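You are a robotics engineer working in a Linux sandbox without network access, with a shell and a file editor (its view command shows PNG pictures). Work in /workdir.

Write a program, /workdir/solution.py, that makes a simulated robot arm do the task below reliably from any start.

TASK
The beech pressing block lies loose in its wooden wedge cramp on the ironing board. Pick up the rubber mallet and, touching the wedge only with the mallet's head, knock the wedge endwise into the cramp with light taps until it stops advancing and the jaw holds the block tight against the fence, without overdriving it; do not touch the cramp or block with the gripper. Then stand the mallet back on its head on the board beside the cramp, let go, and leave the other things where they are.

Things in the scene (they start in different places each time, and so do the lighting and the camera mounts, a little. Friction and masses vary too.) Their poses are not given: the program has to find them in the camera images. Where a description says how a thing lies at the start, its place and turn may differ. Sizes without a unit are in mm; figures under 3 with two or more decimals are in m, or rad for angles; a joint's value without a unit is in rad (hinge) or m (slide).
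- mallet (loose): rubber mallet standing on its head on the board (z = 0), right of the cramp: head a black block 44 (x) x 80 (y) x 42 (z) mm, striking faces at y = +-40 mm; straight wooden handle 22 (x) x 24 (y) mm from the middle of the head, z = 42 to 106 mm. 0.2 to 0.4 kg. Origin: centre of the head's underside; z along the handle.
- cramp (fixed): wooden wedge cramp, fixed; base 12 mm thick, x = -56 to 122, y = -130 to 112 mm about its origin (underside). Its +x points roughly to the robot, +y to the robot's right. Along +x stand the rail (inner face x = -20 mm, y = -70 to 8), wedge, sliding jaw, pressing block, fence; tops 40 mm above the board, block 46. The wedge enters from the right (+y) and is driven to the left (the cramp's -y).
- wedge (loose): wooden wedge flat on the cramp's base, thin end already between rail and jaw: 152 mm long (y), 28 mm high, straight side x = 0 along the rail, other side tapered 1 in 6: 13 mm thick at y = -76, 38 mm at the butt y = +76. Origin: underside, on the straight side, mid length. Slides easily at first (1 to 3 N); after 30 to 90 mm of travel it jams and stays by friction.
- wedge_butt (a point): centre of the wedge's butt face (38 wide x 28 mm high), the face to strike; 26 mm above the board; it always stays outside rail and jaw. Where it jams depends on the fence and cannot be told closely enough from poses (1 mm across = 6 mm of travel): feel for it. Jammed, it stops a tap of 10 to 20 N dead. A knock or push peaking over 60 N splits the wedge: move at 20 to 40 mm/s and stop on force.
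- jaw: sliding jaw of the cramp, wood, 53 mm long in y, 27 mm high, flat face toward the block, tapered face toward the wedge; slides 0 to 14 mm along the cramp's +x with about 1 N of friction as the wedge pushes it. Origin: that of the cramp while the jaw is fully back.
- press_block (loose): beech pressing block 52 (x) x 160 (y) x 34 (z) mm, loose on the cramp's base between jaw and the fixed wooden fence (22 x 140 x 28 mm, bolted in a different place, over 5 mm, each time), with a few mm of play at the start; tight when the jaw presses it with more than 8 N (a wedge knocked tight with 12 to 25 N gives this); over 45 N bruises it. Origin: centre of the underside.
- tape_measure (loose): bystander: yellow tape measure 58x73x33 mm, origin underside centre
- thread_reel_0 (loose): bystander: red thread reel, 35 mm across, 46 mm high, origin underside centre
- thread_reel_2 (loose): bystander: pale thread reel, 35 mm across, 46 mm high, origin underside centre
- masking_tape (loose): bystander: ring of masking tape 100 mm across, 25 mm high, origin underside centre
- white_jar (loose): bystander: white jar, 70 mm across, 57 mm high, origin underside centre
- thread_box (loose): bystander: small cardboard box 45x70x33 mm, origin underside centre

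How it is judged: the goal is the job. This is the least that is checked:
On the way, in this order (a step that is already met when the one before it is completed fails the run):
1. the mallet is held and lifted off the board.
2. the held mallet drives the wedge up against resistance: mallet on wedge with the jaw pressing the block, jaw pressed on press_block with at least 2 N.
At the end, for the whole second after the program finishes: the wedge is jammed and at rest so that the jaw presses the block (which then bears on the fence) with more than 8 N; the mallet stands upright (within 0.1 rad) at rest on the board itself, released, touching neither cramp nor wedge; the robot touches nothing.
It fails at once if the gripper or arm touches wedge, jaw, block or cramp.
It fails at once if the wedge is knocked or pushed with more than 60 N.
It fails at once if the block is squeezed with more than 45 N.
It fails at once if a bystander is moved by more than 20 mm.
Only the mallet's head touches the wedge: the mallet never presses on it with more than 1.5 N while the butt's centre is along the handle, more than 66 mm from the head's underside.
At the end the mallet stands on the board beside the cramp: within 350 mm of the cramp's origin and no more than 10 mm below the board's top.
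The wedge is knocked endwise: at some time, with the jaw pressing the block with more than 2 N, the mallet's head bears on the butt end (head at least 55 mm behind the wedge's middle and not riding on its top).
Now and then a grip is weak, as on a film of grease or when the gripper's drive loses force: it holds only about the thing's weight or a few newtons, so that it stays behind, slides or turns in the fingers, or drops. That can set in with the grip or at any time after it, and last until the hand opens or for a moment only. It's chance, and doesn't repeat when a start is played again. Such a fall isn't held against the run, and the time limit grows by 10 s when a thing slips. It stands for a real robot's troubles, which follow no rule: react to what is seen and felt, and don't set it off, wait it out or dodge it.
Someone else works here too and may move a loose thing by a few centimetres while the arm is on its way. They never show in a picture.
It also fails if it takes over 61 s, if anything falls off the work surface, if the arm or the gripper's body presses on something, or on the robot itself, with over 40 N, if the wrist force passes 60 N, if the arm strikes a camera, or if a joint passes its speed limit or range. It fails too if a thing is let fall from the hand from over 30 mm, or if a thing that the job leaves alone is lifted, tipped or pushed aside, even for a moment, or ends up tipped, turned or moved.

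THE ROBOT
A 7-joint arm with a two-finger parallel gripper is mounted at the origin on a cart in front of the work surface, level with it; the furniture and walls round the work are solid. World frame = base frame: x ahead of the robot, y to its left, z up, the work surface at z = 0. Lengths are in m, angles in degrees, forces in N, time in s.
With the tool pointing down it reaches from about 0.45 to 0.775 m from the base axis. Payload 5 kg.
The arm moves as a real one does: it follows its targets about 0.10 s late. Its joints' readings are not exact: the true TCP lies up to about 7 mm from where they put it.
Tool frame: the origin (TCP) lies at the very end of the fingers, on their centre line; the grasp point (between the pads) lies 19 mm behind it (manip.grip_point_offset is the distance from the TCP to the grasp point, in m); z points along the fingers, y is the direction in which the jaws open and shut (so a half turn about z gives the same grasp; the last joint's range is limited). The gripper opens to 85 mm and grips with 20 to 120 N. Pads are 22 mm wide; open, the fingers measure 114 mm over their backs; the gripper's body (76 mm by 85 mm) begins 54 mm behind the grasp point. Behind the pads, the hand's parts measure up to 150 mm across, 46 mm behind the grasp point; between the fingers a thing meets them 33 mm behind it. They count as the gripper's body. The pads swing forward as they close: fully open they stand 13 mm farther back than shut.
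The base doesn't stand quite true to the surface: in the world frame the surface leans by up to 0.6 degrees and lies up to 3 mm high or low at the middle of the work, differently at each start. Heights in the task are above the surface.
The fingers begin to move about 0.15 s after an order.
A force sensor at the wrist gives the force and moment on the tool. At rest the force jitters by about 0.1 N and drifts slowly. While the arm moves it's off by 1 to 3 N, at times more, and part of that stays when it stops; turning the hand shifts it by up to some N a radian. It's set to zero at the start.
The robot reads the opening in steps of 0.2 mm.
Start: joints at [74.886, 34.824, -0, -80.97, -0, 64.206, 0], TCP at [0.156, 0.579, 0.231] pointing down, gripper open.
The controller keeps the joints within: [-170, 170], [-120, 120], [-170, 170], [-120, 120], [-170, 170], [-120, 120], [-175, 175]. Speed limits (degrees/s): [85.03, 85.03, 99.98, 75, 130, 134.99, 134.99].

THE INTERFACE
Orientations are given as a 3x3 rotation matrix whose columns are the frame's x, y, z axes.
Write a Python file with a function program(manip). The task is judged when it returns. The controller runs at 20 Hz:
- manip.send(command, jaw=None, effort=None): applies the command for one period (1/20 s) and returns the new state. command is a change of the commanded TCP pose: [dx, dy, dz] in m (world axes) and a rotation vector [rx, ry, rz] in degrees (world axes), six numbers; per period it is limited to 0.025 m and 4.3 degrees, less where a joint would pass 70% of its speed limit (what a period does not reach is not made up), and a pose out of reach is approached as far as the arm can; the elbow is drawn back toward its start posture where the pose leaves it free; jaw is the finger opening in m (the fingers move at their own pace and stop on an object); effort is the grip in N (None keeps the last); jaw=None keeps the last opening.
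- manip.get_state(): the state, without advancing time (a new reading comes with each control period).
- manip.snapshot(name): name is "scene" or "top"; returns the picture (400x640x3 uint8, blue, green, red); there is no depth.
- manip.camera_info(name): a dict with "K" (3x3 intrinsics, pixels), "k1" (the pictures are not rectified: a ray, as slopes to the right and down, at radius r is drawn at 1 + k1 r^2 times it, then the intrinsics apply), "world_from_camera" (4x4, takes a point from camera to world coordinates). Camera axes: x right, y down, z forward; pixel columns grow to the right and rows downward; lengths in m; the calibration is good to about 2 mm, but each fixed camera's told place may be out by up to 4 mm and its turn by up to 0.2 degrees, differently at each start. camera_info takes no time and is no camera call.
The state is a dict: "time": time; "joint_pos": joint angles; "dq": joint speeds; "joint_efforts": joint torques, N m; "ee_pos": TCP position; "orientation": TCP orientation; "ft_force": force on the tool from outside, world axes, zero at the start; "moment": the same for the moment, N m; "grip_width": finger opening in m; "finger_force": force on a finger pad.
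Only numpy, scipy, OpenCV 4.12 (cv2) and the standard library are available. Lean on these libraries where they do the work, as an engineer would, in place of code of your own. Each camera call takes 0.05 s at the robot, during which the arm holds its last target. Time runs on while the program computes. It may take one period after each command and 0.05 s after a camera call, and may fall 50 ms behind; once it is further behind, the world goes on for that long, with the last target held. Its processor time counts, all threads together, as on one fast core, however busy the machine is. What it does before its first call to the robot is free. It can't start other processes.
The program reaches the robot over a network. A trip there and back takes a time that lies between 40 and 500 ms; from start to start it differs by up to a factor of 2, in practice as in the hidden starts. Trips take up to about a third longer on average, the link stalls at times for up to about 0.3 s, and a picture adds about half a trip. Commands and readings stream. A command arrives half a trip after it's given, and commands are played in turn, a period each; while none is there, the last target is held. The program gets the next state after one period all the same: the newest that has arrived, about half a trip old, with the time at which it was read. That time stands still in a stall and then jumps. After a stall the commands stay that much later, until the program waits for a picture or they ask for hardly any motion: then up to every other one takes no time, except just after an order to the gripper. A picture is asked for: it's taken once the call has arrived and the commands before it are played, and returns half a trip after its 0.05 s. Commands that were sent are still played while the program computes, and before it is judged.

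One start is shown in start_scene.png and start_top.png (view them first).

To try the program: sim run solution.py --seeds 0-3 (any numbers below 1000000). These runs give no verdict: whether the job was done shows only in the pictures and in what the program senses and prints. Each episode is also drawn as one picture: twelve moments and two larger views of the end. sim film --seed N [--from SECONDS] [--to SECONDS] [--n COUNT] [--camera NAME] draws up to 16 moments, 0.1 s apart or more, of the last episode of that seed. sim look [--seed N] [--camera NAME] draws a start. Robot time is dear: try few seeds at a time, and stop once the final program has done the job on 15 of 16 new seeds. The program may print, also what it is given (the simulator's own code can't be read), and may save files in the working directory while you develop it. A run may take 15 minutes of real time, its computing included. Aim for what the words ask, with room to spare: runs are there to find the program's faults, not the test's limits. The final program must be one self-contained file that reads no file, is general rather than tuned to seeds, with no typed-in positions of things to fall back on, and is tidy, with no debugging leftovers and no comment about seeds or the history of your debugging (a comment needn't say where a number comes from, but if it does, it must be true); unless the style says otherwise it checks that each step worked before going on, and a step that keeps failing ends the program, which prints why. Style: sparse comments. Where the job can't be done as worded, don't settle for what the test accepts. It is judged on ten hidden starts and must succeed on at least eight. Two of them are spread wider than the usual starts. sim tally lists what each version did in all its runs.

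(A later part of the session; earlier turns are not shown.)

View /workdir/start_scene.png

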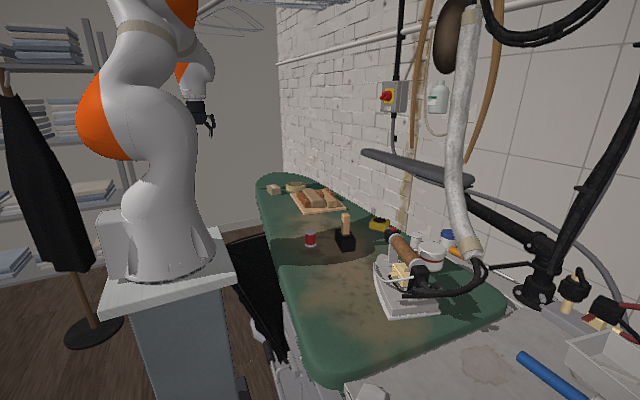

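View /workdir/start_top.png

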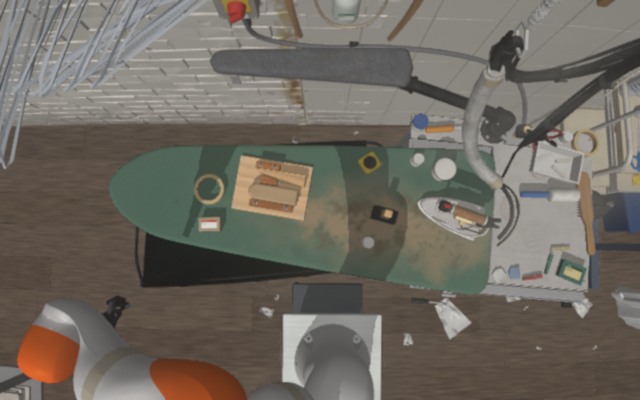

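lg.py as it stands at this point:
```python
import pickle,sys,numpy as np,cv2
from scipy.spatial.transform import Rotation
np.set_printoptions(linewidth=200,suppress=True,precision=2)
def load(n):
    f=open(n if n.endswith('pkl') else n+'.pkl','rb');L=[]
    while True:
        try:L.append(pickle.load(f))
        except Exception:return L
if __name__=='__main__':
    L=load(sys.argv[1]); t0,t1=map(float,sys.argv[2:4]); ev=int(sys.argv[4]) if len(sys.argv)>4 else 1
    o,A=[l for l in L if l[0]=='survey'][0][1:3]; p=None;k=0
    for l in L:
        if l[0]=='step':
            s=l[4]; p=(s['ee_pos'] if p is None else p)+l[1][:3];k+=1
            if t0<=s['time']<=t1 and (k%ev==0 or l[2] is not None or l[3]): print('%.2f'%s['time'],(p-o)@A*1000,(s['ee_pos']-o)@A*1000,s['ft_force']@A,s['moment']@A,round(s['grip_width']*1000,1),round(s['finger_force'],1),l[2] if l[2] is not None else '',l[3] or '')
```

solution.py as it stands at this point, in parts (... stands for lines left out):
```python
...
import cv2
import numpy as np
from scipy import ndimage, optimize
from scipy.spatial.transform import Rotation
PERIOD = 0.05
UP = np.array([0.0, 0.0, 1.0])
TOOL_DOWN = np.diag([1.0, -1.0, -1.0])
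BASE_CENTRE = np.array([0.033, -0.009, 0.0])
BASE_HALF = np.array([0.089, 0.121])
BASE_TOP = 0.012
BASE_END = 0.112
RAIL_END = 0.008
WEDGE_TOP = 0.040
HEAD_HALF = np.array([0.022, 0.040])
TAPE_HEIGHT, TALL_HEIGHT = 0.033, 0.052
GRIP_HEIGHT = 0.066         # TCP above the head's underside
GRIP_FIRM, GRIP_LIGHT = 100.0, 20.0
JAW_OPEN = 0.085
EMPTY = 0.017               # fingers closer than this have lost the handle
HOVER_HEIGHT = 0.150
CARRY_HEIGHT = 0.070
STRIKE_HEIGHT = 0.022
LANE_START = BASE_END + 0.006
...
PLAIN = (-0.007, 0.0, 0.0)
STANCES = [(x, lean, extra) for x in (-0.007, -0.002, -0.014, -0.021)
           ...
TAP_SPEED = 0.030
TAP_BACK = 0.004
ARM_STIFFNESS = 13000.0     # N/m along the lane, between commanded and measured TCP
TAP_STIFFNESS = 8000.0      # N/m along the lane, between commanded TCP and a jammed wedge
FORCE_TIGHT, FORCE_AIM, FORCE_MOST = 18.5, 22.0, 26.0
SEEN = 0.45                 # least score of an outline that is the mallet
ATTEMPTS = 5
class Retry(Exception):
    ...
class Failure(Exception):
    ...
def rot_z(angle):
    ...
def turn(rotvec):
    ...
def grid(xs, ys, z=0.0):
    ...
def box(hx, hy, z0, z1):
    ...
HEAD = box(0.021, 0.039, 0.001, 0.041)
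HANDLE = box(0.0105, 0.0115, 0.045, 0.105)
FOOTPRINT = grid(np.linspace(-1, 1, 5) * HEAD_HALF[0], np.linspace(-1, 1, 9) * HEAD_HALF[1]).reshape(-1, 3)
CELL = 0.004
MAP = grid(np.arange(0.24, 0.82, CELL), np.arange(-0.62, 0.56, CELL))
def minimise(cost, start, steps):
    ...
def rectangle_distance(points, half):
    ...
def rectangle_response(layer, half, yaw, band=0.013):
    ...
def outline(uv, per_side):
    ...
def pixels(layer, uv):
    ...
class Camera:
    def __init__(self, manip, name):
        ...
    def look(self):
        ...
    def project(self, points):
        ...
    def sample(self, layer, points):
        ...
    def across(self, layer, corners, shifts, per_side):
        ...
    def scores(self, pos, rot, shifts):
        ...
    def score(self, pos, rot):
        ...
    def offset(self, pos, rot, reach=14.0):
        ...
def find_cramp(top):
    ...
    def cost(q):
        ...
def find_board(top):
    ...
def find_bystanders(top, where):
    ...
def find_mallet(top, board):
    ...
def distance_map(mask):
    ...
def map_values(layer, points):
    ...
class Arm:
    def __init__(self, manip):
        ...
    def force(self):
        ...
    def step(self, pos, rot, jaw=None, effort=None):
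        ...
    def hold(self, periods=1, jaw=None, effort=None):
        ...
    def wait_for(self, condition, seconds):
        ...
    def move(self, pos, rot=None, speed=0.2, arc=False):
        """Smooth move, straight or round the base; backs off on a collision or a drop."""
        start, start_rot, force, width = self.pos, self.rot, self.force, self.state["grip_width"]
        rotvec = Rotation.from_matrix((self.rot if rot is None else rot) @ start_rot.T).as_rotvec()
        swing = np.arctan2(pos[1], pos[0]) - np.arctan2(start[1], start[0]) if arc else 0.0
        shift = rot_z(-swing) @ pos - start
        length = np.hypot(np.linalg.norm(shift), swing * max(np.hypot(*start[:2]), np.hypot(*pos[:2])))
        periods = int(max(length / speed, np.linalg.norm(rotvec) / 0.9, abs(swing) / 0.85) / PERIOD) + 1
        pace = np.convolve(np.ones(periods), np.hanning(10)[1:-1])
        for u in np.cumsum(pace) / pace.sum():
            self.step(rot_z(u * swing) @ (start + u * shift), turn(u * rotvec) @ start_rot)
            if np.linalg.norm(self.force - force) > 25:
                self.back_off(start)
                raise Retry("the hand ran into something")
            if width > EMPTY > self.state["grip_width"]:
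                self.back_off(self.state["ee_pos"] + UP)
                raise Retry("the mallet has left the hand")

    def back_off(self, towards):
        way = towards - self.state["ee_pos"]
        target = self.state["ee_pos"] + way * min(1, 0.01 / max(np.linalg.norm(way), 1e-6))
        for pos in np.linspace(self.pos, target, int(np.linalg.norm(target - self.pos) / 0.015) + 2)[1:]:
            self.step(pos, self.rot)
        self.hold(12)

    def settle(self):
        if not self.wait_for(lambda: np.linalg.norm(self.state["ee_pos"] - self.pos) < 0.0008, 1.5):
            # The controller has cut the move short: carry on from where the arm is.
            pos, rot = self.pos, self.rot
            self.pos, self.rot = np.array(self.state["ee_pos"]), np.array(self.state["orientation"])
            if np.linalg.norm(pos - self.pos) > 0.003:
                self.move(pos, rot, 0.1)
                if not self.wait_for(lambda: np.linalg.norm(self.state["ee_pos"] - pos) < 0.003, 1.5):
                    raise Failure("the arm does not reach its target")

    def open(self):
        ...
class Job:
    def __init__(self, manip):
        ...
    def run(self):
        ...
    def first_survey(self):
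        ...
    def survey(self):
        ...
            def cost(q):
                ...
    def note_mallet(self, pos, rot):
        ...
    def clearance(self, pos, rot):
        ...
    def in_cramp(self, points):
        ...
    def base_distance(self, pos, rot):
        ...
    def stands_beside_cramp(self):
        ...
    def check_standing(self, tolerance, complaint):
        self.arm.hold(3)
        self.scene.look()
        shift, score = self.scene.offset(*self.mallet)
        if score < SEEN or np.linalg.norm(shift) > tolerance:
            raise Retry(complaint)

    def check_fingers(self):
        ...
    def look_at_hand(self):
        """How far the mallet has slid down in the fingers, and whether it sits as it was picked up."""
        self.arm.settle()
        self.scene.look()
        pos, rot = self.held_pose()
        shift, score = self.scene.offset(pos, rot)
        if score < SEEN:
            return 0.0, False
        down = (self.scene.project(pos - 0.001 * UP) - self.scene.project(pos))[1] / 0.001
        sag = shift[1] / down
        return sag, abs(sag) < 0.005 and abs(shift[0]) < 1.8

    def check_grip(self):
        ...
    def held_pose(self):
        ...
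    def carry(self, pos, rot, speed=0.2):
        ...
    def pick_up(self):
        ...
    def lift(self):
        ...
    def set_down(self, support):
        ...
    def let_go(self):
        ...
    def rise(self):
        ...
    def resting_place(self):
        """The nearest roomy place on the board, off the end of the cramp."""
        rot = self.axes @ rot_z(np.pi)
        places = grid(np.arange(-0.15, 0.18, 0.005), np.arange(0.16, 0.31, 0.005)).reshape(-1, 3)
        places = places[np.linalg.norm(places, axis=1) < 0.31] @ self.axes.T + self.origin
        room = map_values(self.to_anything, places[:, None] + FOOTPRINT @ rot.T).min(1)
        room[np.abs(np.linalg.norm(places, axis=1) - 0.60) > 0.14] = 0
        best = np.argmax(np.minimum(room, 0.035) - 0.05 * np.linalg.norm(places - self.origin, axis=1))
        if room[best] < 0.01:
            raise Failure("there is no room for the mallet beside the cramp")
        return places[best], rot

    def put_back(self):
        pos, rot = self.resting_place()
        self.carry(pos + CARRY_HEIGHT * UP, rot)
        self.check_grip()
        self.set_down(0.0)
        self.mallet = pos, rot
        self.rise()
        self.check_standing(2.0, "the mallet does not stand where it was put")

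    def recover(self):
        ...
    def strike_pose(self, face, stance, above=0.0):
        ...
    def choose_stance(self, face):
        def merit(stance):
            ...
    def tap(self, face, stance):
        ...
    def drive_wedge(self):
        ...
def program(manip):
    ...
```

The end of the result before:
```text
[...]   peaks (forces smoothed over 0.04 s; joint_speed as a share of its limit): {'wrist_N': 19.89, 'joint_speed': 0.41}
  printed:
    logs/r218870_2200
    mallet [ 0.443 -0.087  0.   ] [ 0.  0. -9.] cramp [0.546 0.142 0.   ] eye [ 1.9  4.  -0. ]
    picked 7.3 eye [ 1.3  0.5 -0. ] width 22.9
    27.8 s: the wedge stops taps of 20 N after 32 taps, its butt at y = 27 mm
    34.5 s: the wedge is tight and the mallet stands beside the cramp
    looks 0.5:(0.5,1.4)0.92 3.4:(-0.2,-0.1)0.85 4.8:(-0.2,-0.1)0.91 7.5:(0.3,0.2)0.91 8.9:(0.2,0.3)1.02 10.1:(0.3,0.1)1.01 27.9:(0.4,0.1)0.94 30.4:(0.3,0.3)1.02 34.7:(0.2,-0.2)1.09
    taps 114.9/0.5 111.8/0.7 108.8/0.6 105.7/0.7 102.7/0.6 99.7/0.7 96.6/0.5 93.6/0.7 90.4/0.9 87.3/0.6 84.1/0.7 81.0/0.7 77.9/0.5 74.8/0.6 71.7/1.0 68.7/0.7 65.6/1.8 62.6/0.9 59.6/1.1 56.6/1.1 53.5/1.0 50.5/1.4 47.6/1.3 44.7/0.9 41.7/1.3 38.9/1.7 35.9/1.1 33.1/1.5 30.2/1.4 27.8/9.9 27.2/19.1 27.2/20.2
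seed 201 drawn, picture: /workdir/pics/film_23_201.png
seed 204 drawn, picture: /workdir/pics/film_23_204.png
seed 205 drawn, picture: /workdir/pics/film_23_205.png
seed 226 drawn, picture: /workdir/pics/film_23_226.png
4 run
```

```bash
cd /workdir; sim tally; cat > pics.py <<'E'
import sys,cv2,numpy as np
from lg import load
from solution import *
rows=[]
for n in sys.argv[1:]:
    L=load(n); info={l[1]:l[2] for l in L if l[0]=='info'}
    class M:
        def camera_info(s,k): return info[k]
    cam=Camera(M(),'scene'); t=[]
    for l in L:
        if l[0]=='pic' and l[1]=='scene': img,tm=l[2],l[3]
        if l[0]=='off':
            pos,rot,cam.shift=l[1:4]; c=cam.project(pos+[0,0,.04]).astype(int);h=30;S=4
            im=cv2.resize(img[c[1]-h:c[1]+h,c[0]-h:c[0]+h],None,fx=S,fy=S,interpolation=cv2.INTER_CUBIC)
            for B in (HEAD,HANDLE):
                cv2.polylines(im,[cv2.convexHull(((cam.project(B@rot.T+pos)-c+h+.5)*S-.5).astype(np.int32))],True,(255,0,255),1)
            cv2.putText(im,'%.1f (%.1f,%.1f) %.2f'%(tm,*l[4][0],l[4][1]),(2,14),0,.5,(0,255,255)); t.append(im)
    while len(t)%8: t.append(t[0]*0)
    rows+=[np.hstack(t[i:i+8]) for i in range(0,len(t),8)]
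cv2.imwrite('z.png',np.vstack(rows))
E
python3 pics.py logs/r218870_2190 logs/r218870_2192 logs/r218870_2195
```

View /workdir/z.png

```text
version 1, grab.py: 14 runs, on seeds 0-13; peak wrist force 0 N, highest fall 0 mm, largest shift of a thing to be left alone 0 mm
version 2, exp.py: 2 runs, on seeds 3-4; peak wrist force 60 N, highest fall 0 mm, largest shift of a thing to be left alone 0 mm
version 3, dev.py: 2 runs, on seeds 3-4; peak wrist force 28 N, highest fall 0 mm, largest shift of a thing to be left alone 0 mm
version 4, dev.py: 1 runs, on seeds 1; peak wrist force 20 N, highest fall 0 mm, largest shift of a thing to be left alone 0 mm
version 5, dev.py: 4 runs, on seeds 201,204-205,226; peak wrist force 24 N, highest fall 0 mm, largest shift of a thing to be left alone 0 mm
The program as it stands hasn't run.
```

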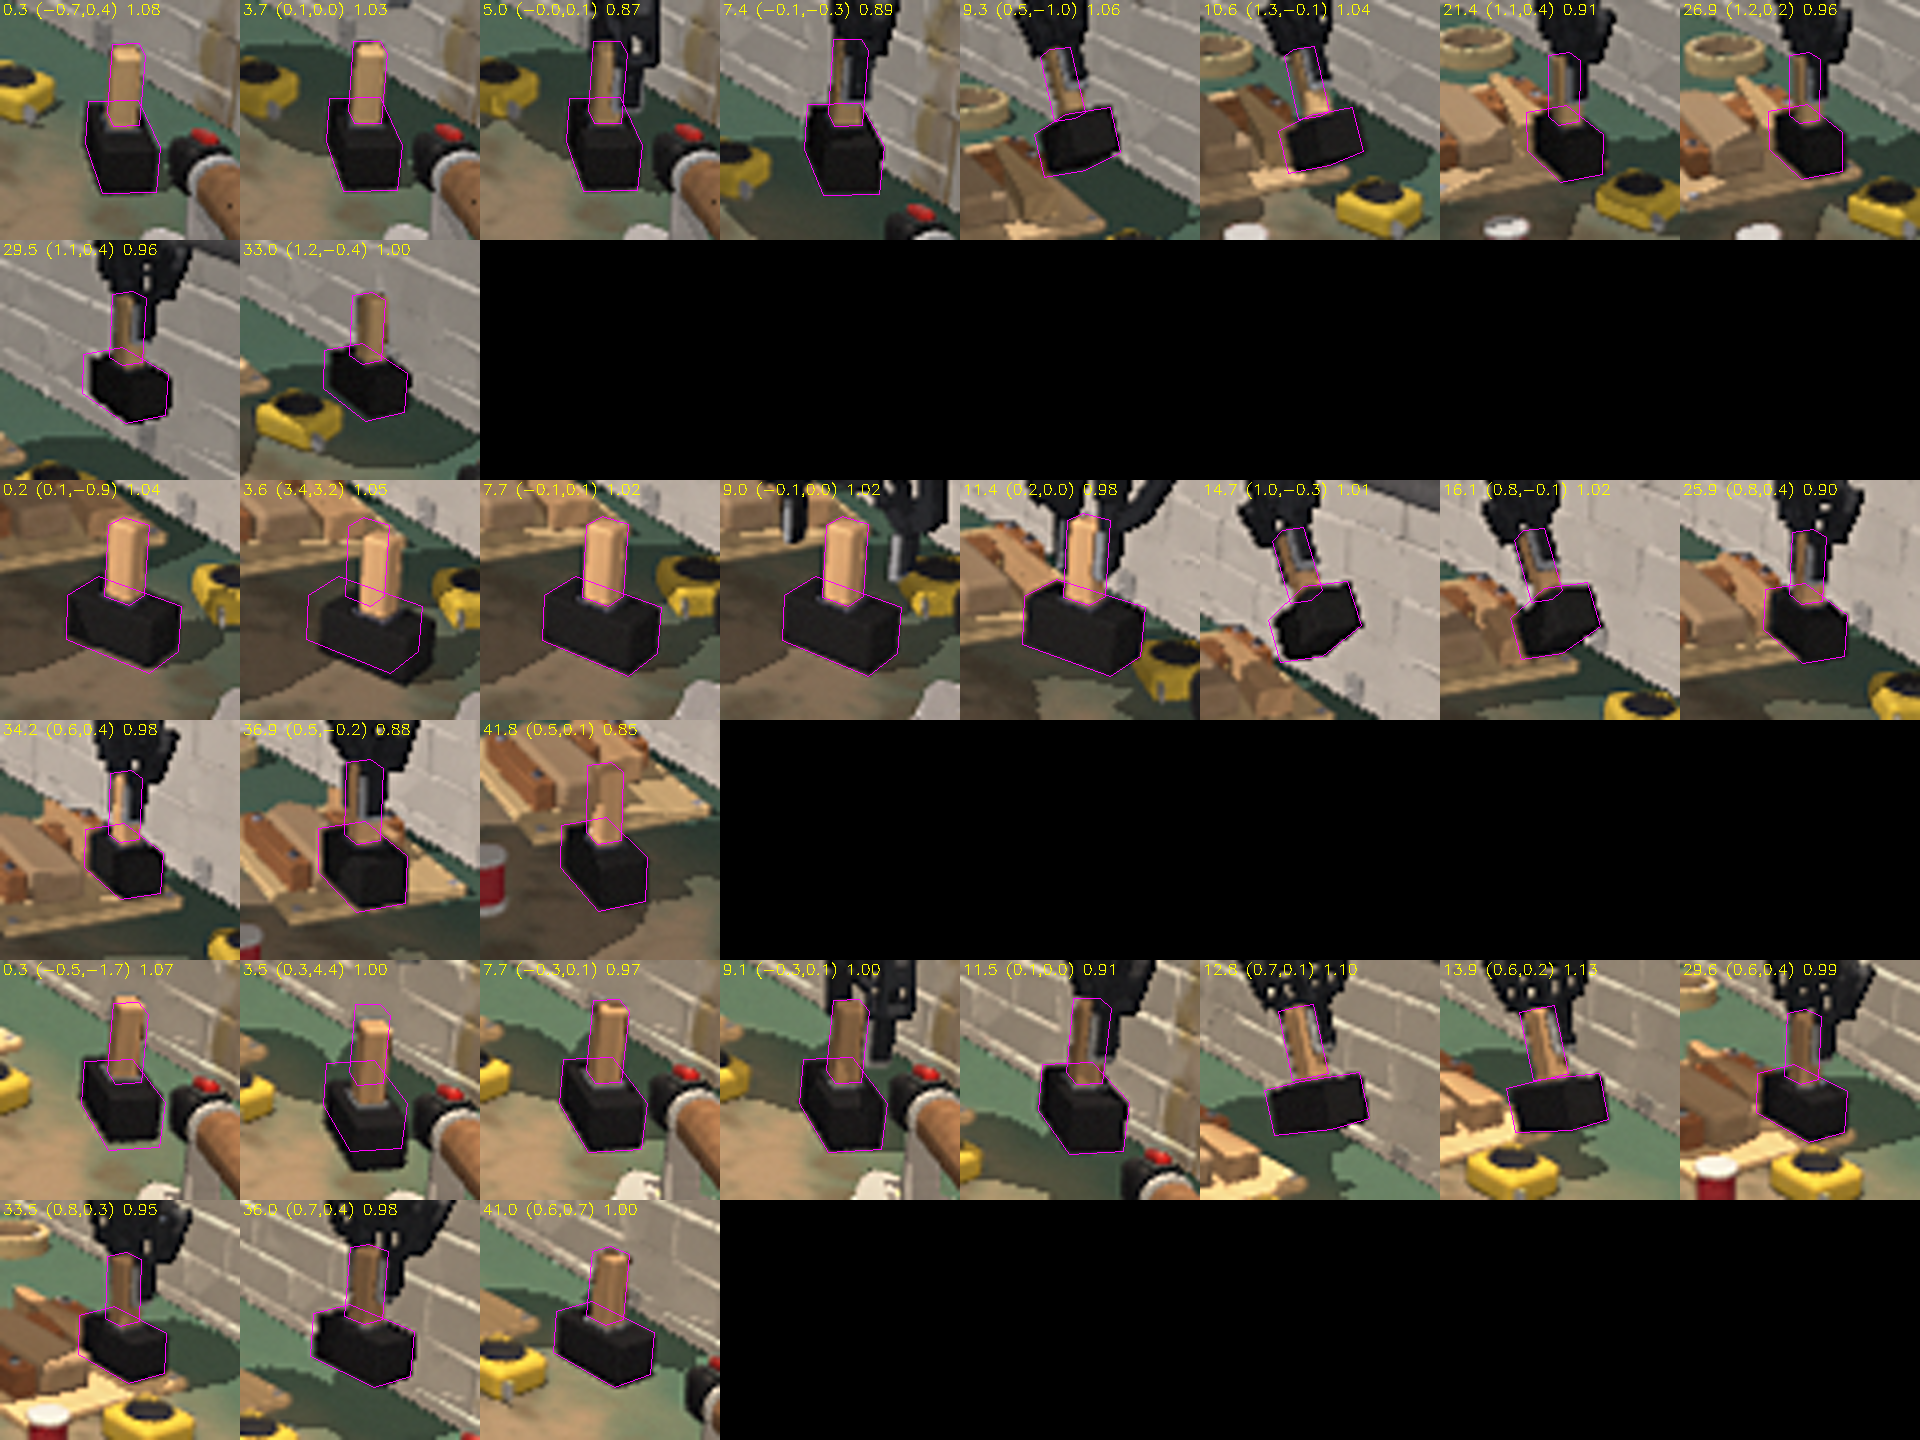

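```bash
cd /workdir; cat > t5.py <<'E'
exec(open('t4.py').read().split('t=[]')[0])
for name,img,info in items:
    top=Camera(M(img,info),'top'); top.look(); board=find_board(top); o,A=find_cramp(top)
    colour = top.sample(top.image, MAP + 0.038 * UP); blue,green,red=colour.transpose(2,0,1)
    around = cv2.medianBlur(blue.astype(np.uint8), 41)
    white = ndimage.binary_opening((blue > 1.35 * around) & (colour.min(2) > 0.79 * colour.max(2))&board&(MAP[...,1]>-.26)&(rectangle_distance((MAP-o)@A-BASE_CENTRE,BASE_HALF)>.006)&(((MAP-o)@A)[...,1]>.1))
    lab,n=ndimage.label(white); out=[]
    for k in range(1,n+1):
        m=lab==k; c=np.median(colour[m],0)
        out.append('[%d r%.2f g/r%.2f b/r%.2f]'%(m.sum(),np.percentile((blue/around)[m],75),c[1]/c[2],c[0]/c[2]))
    print(name,*out)
# sleeve board
d=D[0]; 
E
python3 t5.py; python3 - <<'E'
import pickle,cv2,numpy as np
d=pickle.load(open('/workdir/data/000.pkl','rb'))
a=cv2.resize(d['top'][20:140,180:480],None,fx=4,fy=4,interpolation=cv2.INTER_CUBIC); b=cv2.resize(d['scene'][100:220,300:600],None,fx=4,fy=4,interpolation=cv2.INTER_CUBIC)
cv2.imwrite('/workdir/z.png',np.vstack([a,b]))
E
```

View /workdir/z.png

```text
0 [64 r2.16 g/r0.96 b/r0.87] [76 r2.21 g/r0.96 b/r0.85] [14 r1.52 g/r0.96 b/r0.87]
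1 [69 r2.06 g/r0.98 b/r0.92] [82 r2.08 g/r0.97 b/r0.90] [5 r1.50 g/r0.95 b/r0.91]
2 [78 r2.26 g/r0.98 b/r0.95] [26 r2.16 g/r0.97 b/r0.93] [8 r1.49 g/r0.96 b/r0.94]
3 [70 r2.02 g/r1.01 b/r1.04] [36 r2.12 g/r1.02 b/r1.05] [25 r1.38 g/r1.22 b/r0.97]
4 [72 r1.94 g/r1.01 b/r1.03] [34 r1.41 g/r1.25 b/r1.02]
5 [72 r2.08 g/r0.97 b/r0.92] [5 r1.56 g/r0.97 b/r0.92]
6 [68 r1.90 g/r0.99 b/r1.01] [45 r1.96 g/r1.00 b/r1.02] [69 r1.42 g/r1.24 b/r1.06]
7 [74 r2.17 g/r1.00 b/r1.02] [43 r2.20 g/r1.00 b/r1.01]
8 [76 r2.13 g/r1.02 b/r1.05] [8 r2.00 g/r1.02 b/r1.00] [5 r1.49 g/r1.03 b/r1.03]
9 [213 r2.07 g/r1.00 b/r0.99] [24 r1.40 g/r1.24 b/r1.02] [58 r1.39 g/r1.25 b/r1.03]
10 [68 r2.16 g/r0.98 b/r0.93] [47 r2.16 g/r0.96 b/r0.89] [11 r1.52 g/r0.95 b/r0.89]
11 [75 r2.12 g/r1.00 b/r1.01]
12 [75 r2.08 g/r0.97 b/r0.91] [76 r2.11 g/r0.96 b/r0.91] [11 r1.54 g/r0.95 b/r0.93]
13 [71 r2.24 g/r1.00 b/r0.97] [9 r1.49 g/r0.98 b/r0.94]
200 [72 r2.03 g/r1.00 b/r1.02] [39 r1.40 g/r1.25 b/r1.01]
201 [66 r1.96 g/r1.00 b/r1.02]
202 [73 r2.26 g/r0.98 b/r0.92] [5 r1.74 g/r1.00 b/r0.98] [14 r2.24 g/r0.98 b/r0.91]
203 [85 r2.55 g/r0.93 b/r0.84] [76 r2.12 g/r0.93 b/r0.84]
204 [73 r2.03 g/r0.99 b/r0.96] [11 r1.50 g/r0.99 b/r0.97]
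205 [18 r1.39 g/r1.20 b/r0.99] [78 r2.02 g/r0.95 b/r0.90] [58 r1.39 g/r1.02 b/r0.82] [29 r1.84 g/r0.97 b/r0.89]
206 [61 r2.02 g/r0.96 b/r0.87] [71 r2.06 g/r0.96 b/r0.87]
207 [67 r2.08 g/r0.96 b/r0.90] [35 r2.21 g/r1.01 b/r0.94] [24 r1.38 g/r1.26 b/r1.04] [24 r1.38 g/r1.24 b/r1.03]
208 [72 r2.14 g/r1.00 b/r0.96] [45 r2.14 g/r0.97 b/r0.91] [8 r1.51 g/r0.98 b/r0.93]
209 [71 r2.13 g/r0.96 b/r0.90]
210 [75 r2.35 g/r1.00 b/r1.02] [10 r1.80 g/r0.99 b/r0.97]
211 [71 r2.07 g/r0.97 b/r0.93] [14 r1.53 g/r0.96 b/r0.96]
212 [66 r2.08 g/r0.94 b/r0.86]
213 [74 r2.11 g/r1.00 b/r1.04]
214 [73 r2.08 g/r1.00 b/r1.02] [52 r2.10 g/r1.01 b/r0.99]
215 [63 r2.14 g/r0.96 b/r0.90] [74 r2.27 g/r0.96 b/r0.88] [21 r1.65 g/r0.94 b/r0.87]
216 [73 r2.17 g/r1.00 b/r0.96]
217 [72 r2.25 g/r0.98 b/r0.94] [11 r1.80 g/r1.00 b/r0.95] [65 r1.99 g/r0.96 b/r0.88] [5 r1.40 g/r0.95 b/r0.90]
218 [76 r2.19 g/r1.01 b/r0.97] [59 r2.23 g/r1.02 b/r0.96] [9 r1.53 g/r1.02 b/r1.04]
219 [60 r1.97 g/r1.00 b/r1.02] [51 r2.04 g/r1.00 b/r1.03] [17 r1.37 g/r1.22 b/r0.99]
220 [63 r2.08 g/r0.96 b/r0.89]
221 [68 r2.07 g/r1.00 b/r0.94] [21 r1.82 g/r1.00 b/r0.99] [69 r2.06 g/r0.97 b/r0.91]
222 [76 r2.23 g/r1.01 b/r0.98] [34 r2.05 g/r0.96 b/r0.90]
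223 [66 r2.08 g/r0.98 b/r0.90]
224 [69 r2.13 g/r0.97 b/r0.88]
225 [70 r2.27 g/r1.02 b/r1.01] [5 r1.52 g/r1.02 b/r0.99]
226 [63 r2.10 g/r1.02 b/r0.91]
227 [69 r2.05 g/r0.95 b/r0.88] [11 r1.90 g/r0.95 b/r0.89] [73 r2.06 g/r0.96 b/r0.89]
228 [69 r2.14 g/r0.98 b/r0.90]
229 [54 r2.00 g/r0.97 b/r0.85]
230 [76 r2.26 g/r1.01 b/r0.98] [39 r2.21 g/r1.00 b/r0.93] [5 r1.49 g/r1.00 b/r0.95]
231 [71 r2.07 g/r0.97 b/r0.92] [71 r2.09 g/r0.97 b/r0.91]
232 [74 r2.07 g/r1.02 b/r1.03] [14 r1.37 g/r1.26 b/r1.03]
233 [72 r2.08 g/r0.95 b/r0.87]
234 [17 r1.39 g/r1.13 b/r0.96] [74 r2.10 g/r0.97 b/r0.94]
235 [63 r2.06 g/r0.95 b/r0.85] [71 r2.05 g/r0.94 b/r0.84] [5 r1.47 g/r0.95 b/r0.87]
236 [44 r2.07 g/r1.00 b/r1.02] [70 r2.11 g/r1.00 b/r1.02] [64 r1.38 g/r1.24 b/r1.01]
237 [76 r2.11 g/r0.97 b/r0.91]
238 [77 r2.21 g/r0.98 b/r0.94] [11 r2.07 g/r0.98 b/r0.94]
239 [73 r2.04 g/r1.00 b/r1.02] [30 r2.13 g/r1.01 b/r1.02]
240 [69 r2.23 g/r0.99 b/r0.96]
241 [62 r2.15 g/r0.97 b/r0.85] [41 r2.27 g/r0.94 b/r0.82] [15 r1.51 g/r1.02 b/r0.90]
242 [77 r2.11 g/r0.99 b/r1.00]
243 [64 r1.93 g/r0.99 b/r1.00] [21 r2.00 g/r1.00 b/r1.01]
244 [70 r2.20 g/r1.00 b/r0.94] [27 r2.25 g/r1.00 b/r0.93]
245 [73 r2.08 g/r1.01 b/r1.00] [20 r2.06 g/r1.02 b/r0.96]
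246 [80 r2.36 g/r0.98 b/r0.91]
247 [71 r2.14 g/r0.99 b/r0.92] [72 r2.11 g/r0.98 b/r0.91]
```

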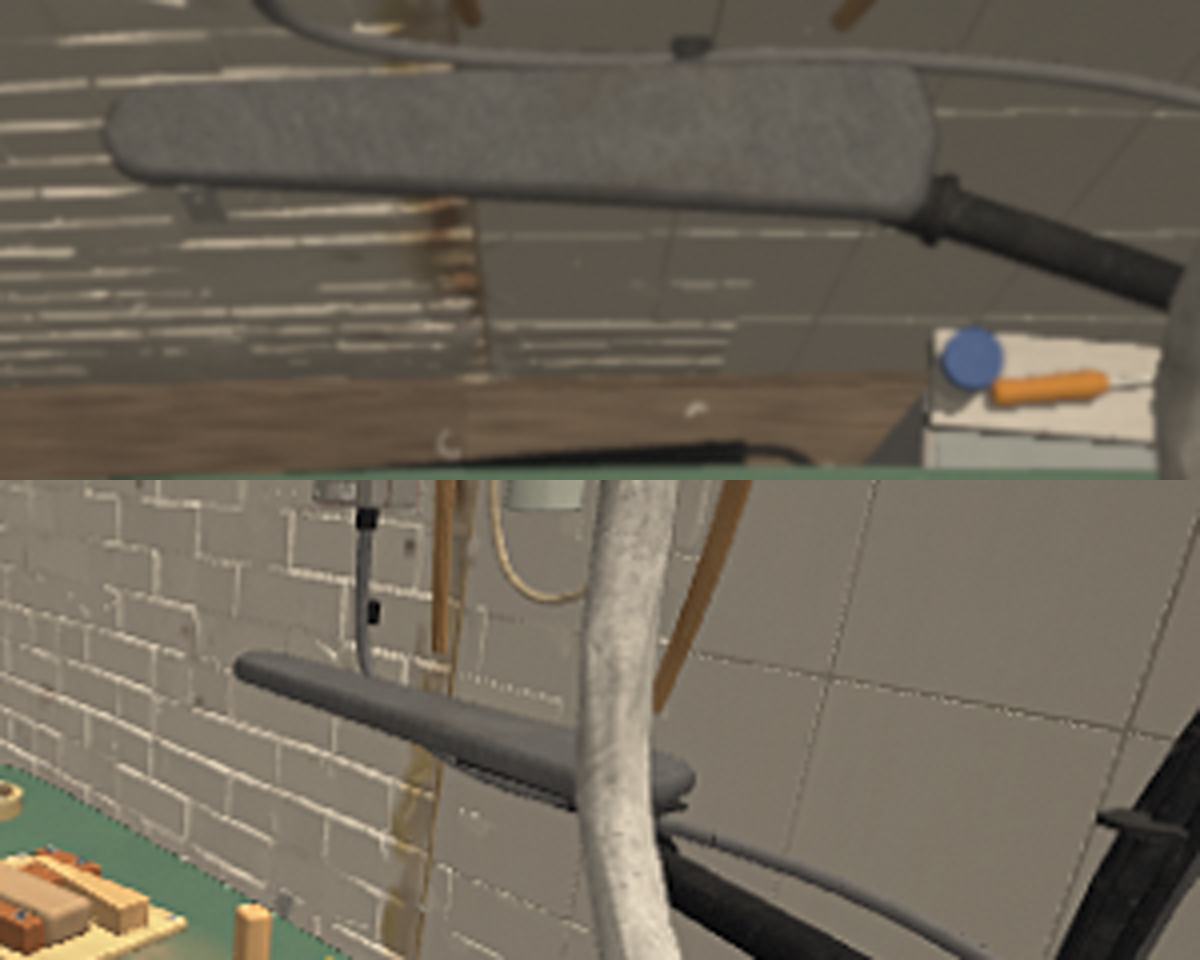

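```bash
cd /workdir; python3 - <<'E'
exec(open('ed.py').read())
rep("blue > 1.35 * around","blue > 1.5 * around")
rep("colour.min(2) > 0.79 * colour.max(2)","colour.min(2) > 0.76 * colour.max(2)")
rep('''        periods = int(max(length / speed, np.linalg.norm(rotvec) / 0.9, abs(swing) / 0.85) / PERIOD) + 1
        pace = np.convolve(np.ones(periods),''','''        seconds = max(length / speed, np.hypot(*rotvec[:2]) / 0.45, abs(rotvec[2]) / 0.9, abs(swing) / 0.85)
        pace = np.convolve(np.ones(int(seconds / PERIOD) + 1),''')
rep(between("    def settle","    def open"),'''    def has_arrived(self, within):
        twist = Rotation.from_matrix(self.state["orientation"] @ self.rot.T).magnitude()
        return np.linalg.norm(self.state["ee_pos"] - self.pos) < within and twist < 10 * within

    def settle(self):
        if self.wait_for(lambda: self.has_arrived(0.0008), 1.5) or self.has_arrived(0.002):
            return
        # The controller has cut the move short: go on from where the arm is.
        pos, rot = self.pos, self.rot
        self.pos, self.rot = np.array(self.state["ee_pos"]), np.array(self.state["orientation"])
        self.move(pos, rot, 0.1)
        if not self.wait_for(lambda: self.has_arrived(0.003), 1.5):
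            raise Failure("the arm does not reach its target")

''')
rep('''        self.scene.look()
        pos, rot = self.held_pose()
''','''        self.scene.look()
        self.arm.hold()
        pos, rot = self.held_pose()
''')
rep("abs(sag) < 0.005 and abs(shift[0]) < 1.8","-0.008 < sag < 0.005 and abs(shift[0]) < 2.3")
rep('self.check_standing(2.0, "the mallet does','self.check_standing(2.8, "the mallet does')
rep("- 0.60) > 0.14]","- 0.59) > 0.13]")
save()
E
cat solution.py wrap.txt > dev.py;  sim run dev.py --seeds 20-27 | cut -c1-420 | sed -E 's/^    taps .*( [^ ]+ [^ ]+ [^ ]+ [^ ]+ [^ ]+)$/    taps ...\1/'
```

```text
seed 20: ran (39.12 s, 0.32 s of it while the program computed)
  peaks (forces smoothed over 0.04 s; joint_speed as a share of its limit): {'wrist_N': 19.77, 'joint_speed': 0.41}; upsets: ['mallet was moved 26 mm at 2.6 s']
  printed:
    logs/r219013_2347
    mallet [ 0.533 -0.151  0.   ] [  0.   0. -32.] cramp [0.594 0.084 0.   ] eye [-2.5 -4.  -0. ]
    3.3 s: the mallet has been moved
    mallet [ 0.511 -0.135  0.   ] [  0.   0. -32.] cramp [0.594 0.084 0.   ] eye [-2.5 -4.  -0. ]
    picked 11.6 eye [-5.2 -8.2 -0. ] width 22.9
    30.4 s: the wedge stops taps of 19 N after 30 taps, its butt at y = 36 mm
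    37.6 s: the wedge is tight and the mallet stands beside the cramp
    looks 0.5:(-0.6,-1.6)1.03 3.5:(-8.3,-0.1)1.01 7.9:(0.0,0.1)0.96 9.3:(-0.1,-0.5)0.76 11.6:(-0.1,-0.2)0.84 12.9:(0.6,0.3)0.93 14.1:(0.5,0.2)0.84 30.4:(0.6,0.6)0.94 32.8:(0.4,0.0)0.93 37.8:(0.4,0.4)1.00
    taps ... 40.6/2.2 37.7/2.2 36.0/16.1 35.8/19.4 35.8/19.4
seed 21: ran (35.68 s, 0.22 s of it while the program computed)
  peaks (forces smoothed over 0.04 s; joint_speed as a share of its limit): {'wrist_N': 24.7, 'joint_speed': 0.42}
  printed:
    logs/r219013_2345
    mallet [ 0.568 -0.116  0.   ] [  0.   0. -15.] cramp [0.585 0.12  0.   ] eye [-3.2 -4.  -0. ]
    picked 7.2 eye [-1.9  0.8  0. ] width 22.9
    27.3 s: the wedge stops taps of 20 N after 31 taps, its butt at y = 31 mm
    34.2 s: the wedge is tight and the mallet stands beside the cramp
    looks 0.5:(-0.1,-1.6)1.10 3.5:(-0.0,-0.0)1.09 4.8:(-0.1,0.0)1.00 7.2:(0.1,-0.3)0.91 8.5:(0.0,-0.3)0.93 9.7:(0.1,0.0)0.93 27.3:(0.1,-0.1)0.91 29.8:(-0.0,-0.1)0.94 34.3:(0.0,0.3)1.05
    taps ... 37.4/1.5 34.5/2.2 31.7/2.6 30.6/23.4 30.7/20.1
seed 22: ran (38.99 s, 0.21 s of it while the program computed)
  peaks (forces smoothed over 0.04 s; joint_speed as a share of its limit): {'wrist_N': 18.95, 'joint_speed': 0.44}
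  printed:
    logs/r219013_2350
    mallet [ 0.578 -0.098  0.   ] [ 0.  0. 31.] cramp [0.591 0.168 0.   ] eye [ 3.4  2.5 -0. ]
    picked 8.1 eye [ 5.4 -0.9 -0. ] width 22.6
    29.9 s: the wedge stops taps of 19 N after 32 taps, its butt at y = 32 mm
    37.4 s: the wedge is tight and the mallet stands beside the cramp
    looks 0.6:(-0.7,1.0)0.99 3.4:(-0.1,-0.0)0.96 5.1:(-0.0,-0.1)0.89 8.1:(0.1,-0.2)0.89 9.5:(1.3,-0.1)0.85 10.7:(1.3,-0.1)0.72 29.9:(1.3,-0.2)0.81 32.5:(1.1,0.1)0.85 37.6:(1.1,0.6)0.87
    taps ... 34.7/1.8 32.4/8.4 31.7/18.2 31.7/18.9 31.7/19.4
seed 23: ran (38.93 s, 0.32 s of it while the program computed)
  peaks (forces smoothed over 0.04 s; joint_speed as a share of its limit): {'wrist_N': 23.11, 'joint_speed': 0.44}; upsets: ['mallet was moved 27 mm at 2.2 s']
  printed:
    logs/r219013_2348
    mallet [ 0.523 -0.06   0.   ] [ 0.  0. 16.] cramp [0.523 0.166 0.   ] eye [-0.9 -4.  -0. ]
    3.0 s: the mallet has been moved
    mallet [ 0.544 -0.044  0.   ] [ 0.  0. 17.] cramp [0.523 0.166 0.   ] eye [-0.9 -4.  -0. ]
    picked 10.8 eye [ 0.2 -7.4 -0. ] width 22.9
    30.3 s: the wedge stops taps of 22 N after 31 taps, its butt at y = 32 mm
    37.2 s: the wedge is tight and the mallet stands beside the cramp
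    looks 0.5:(-1.2,-1.3)1.02 3.2:(2.7,-2.9)0.93 6.7:(-0.0,0.1)0.99 8.4:(-0.0,0.1)0.98 10.8:(-0.3,-0.1)0.94 12.0:(0.0,-0.2)0.88 13.4:(0.1,-0.1)0.83 30.3:(0.3,-0.2)0.87 32.7:(-0.0,-0.3)0.88 37.6:(-0.1,0.2)0.88
    taps ... 38.7/2.3 35.9/2.5 33.2/6.2 31.8/21.1 31.8/22.3
seed 24: ran (39.99 s, 0.28 s of it while the program computed)
  peaks (forces smoothed over 0.04 s; joint_speed as a share of its limit): {'wrist_N': 20.43, 'joint_speed': 0.42}; upsets: ['mallet was moved 35 mm at 2.4 s']
  printed:
    logs/r219059_2378
    mallet [ 0.441 -0.104  0.   ] [ 0.  0. -9.] cramp [0.566 0.101 0.   ] eye [ 1.9  4.  -0. ]
    3.2 s: the mallet has been moved
    mallet [ 0.409 -0.119  0.   ] [ 0.  0. -9.] cramp [0.566 0.101 0.   ] eye [ 1.9  4.  -0. ]
    picked 11.1 eye [ 1.4  1.  -0. ] width 22.9
    32.3 s: the wedge stops taps of 20 N after 32 taps, its butt at y = 34 mm
    38.5 s: the wedge is tight and the mallet stands beside the cramp
    looks 0.4:(1.2,2.0)0.92 3.4:(-6.4,4.8)0.88 7.4:(0.0,0.3)0.91 8.7:(-0.1,0.4)0.86 11.1:(-0.1,0.1)0.83 12.7:(-0.2,0.1)0.98 13.9:(-0.3,-0.1)0.94 16.4:(-0.3,-0.2)0.93 32.3:(-0.1,-0.0)0.95 34.8:(-0.3,0.1)0.94 38.7:(-0.5,-0.1)1.02
    taps ... 39.1/2.0 36.2/2.2 34.6/17.7 34.5/20.4 34.5/20.3
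seed 25: ran (1.87 s, 0.2 s of it while the program computed)
  peaks (forces smoothed over 0.04 s; joint_speed as a share of its limit): {'wrist_N': 0.03, 'joint_speed': 0.0}
  printed:
    logs/r219062_2386
    gave up: the mallet is not to be seen
    looks
    taps
seed 26: ran (38.69 s, 0.2 s of it while the program computed)
  peaks (forces smoothed over 0.04 s; joint_speed as a share of its limit): {'wrist_N': 20.3, 'joint_speed': 0.43}
  printed:
    logs/r219063_2389
    mallet [ 0.538 -0.054  0.   ] [ 0.  0. 32.] cramp [0.544 0.163 0.   ] eye [ 2.6  3.5 -0. ]
    picked 7.2 eye [ 2.8  3.  -0. ] width 22.6
    29.4 s: the wedge stops taps of 20 N after 34 taps, its butt at y = 23 mm
    37.1 s: the wedge is tight and the mallet stands beside the cramp
    looks 0.5:(-0.1,1.1)1.09 3.2:(0.0,0.0)1.05 4.7:(0.0,0.0)1.05 7.2:(-0.2,0.3)1.02 8.4:(1.0,0.2)0.97 9.6:(0.8,0.2)0.95 29.4:(1.1,0.3)0.93 32.0:(0.7,0.5)0.98 37.3:(0.7,0.3)1.05
    taps ... 28.5/1.8 25.5/1.6 23.4/12.4 22.9/18.8 22.8/20.5
seed 27: ran (40.3 s, 0.32 s of it while the program computed)
  peaks (forces smoothed over 0.04 s; joint_speed as a share of its limit): {'wrist_N': 20.94, 'joint_speed': 0.42}; upsets: ['mallet was moved 32 mm at 2.3 s']
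  printed:
    logs/r219067_2402
    mallet [ 0.57  -0.092  0.   ] [ 0.  0. -9.] cramp [0.562 0.171 0.   ] eye [ 2.  -1.1 -0. ]
    3.1 s: the mallet has been moved
    mallet [ 0.544 -0.074  0.   ] [ 0.  0. -9.] cramp [0.562 0.171 0.   ] eye [ 2.  -1.1 -0. ]
    picked 10.9 eye [ 1.1 -6.6 -0. ] width 22.9
    31.9 s: the wedge stops taps of 20 N after 35 taps, its butt at y = 24 mm
    38.8 s: the wedge is tight and the mallet stands beside the cramp
    looks 0.5:(-1.3,-0.1)1.09 3.2:(-9.7,-0.7)1.00 7.0:(0.2,-0.1)1.04 8.6:(0.0,-0.0)0.98 10.9:(0.1,-0.3)0.91 12.1:(0.3,-0.0)0.96 13.2:(0.3,-0.2)0.94 31.9:(0.7,-0.3)0.94 34.6:(0.1,0.0)0.96 39.0:(0.2,-0.1)1.04
    taps ... 28.5/2.5 25.9/3.1 24.1/15.6 23.9/20.4 23.9/20.5
seed 20 drawn, picture: /workdir/pics/film_31_20.png
seed 21 drawn, picture: /workdir/pics/film_31_21.png
seed 22 drawn, picture: /workdir/pics/film_31_22.png
seed 23 drawn, picture: /workdir/pics/film_31_23.png
seed 24 drawn, picture: /workdir/pics/film_31_24.png
seed 26 drawn, picture: /workdir/pics/film_31_26.png
seed 27 drawn, picture: /workdir/pics/film_31_27.png
8 run
```

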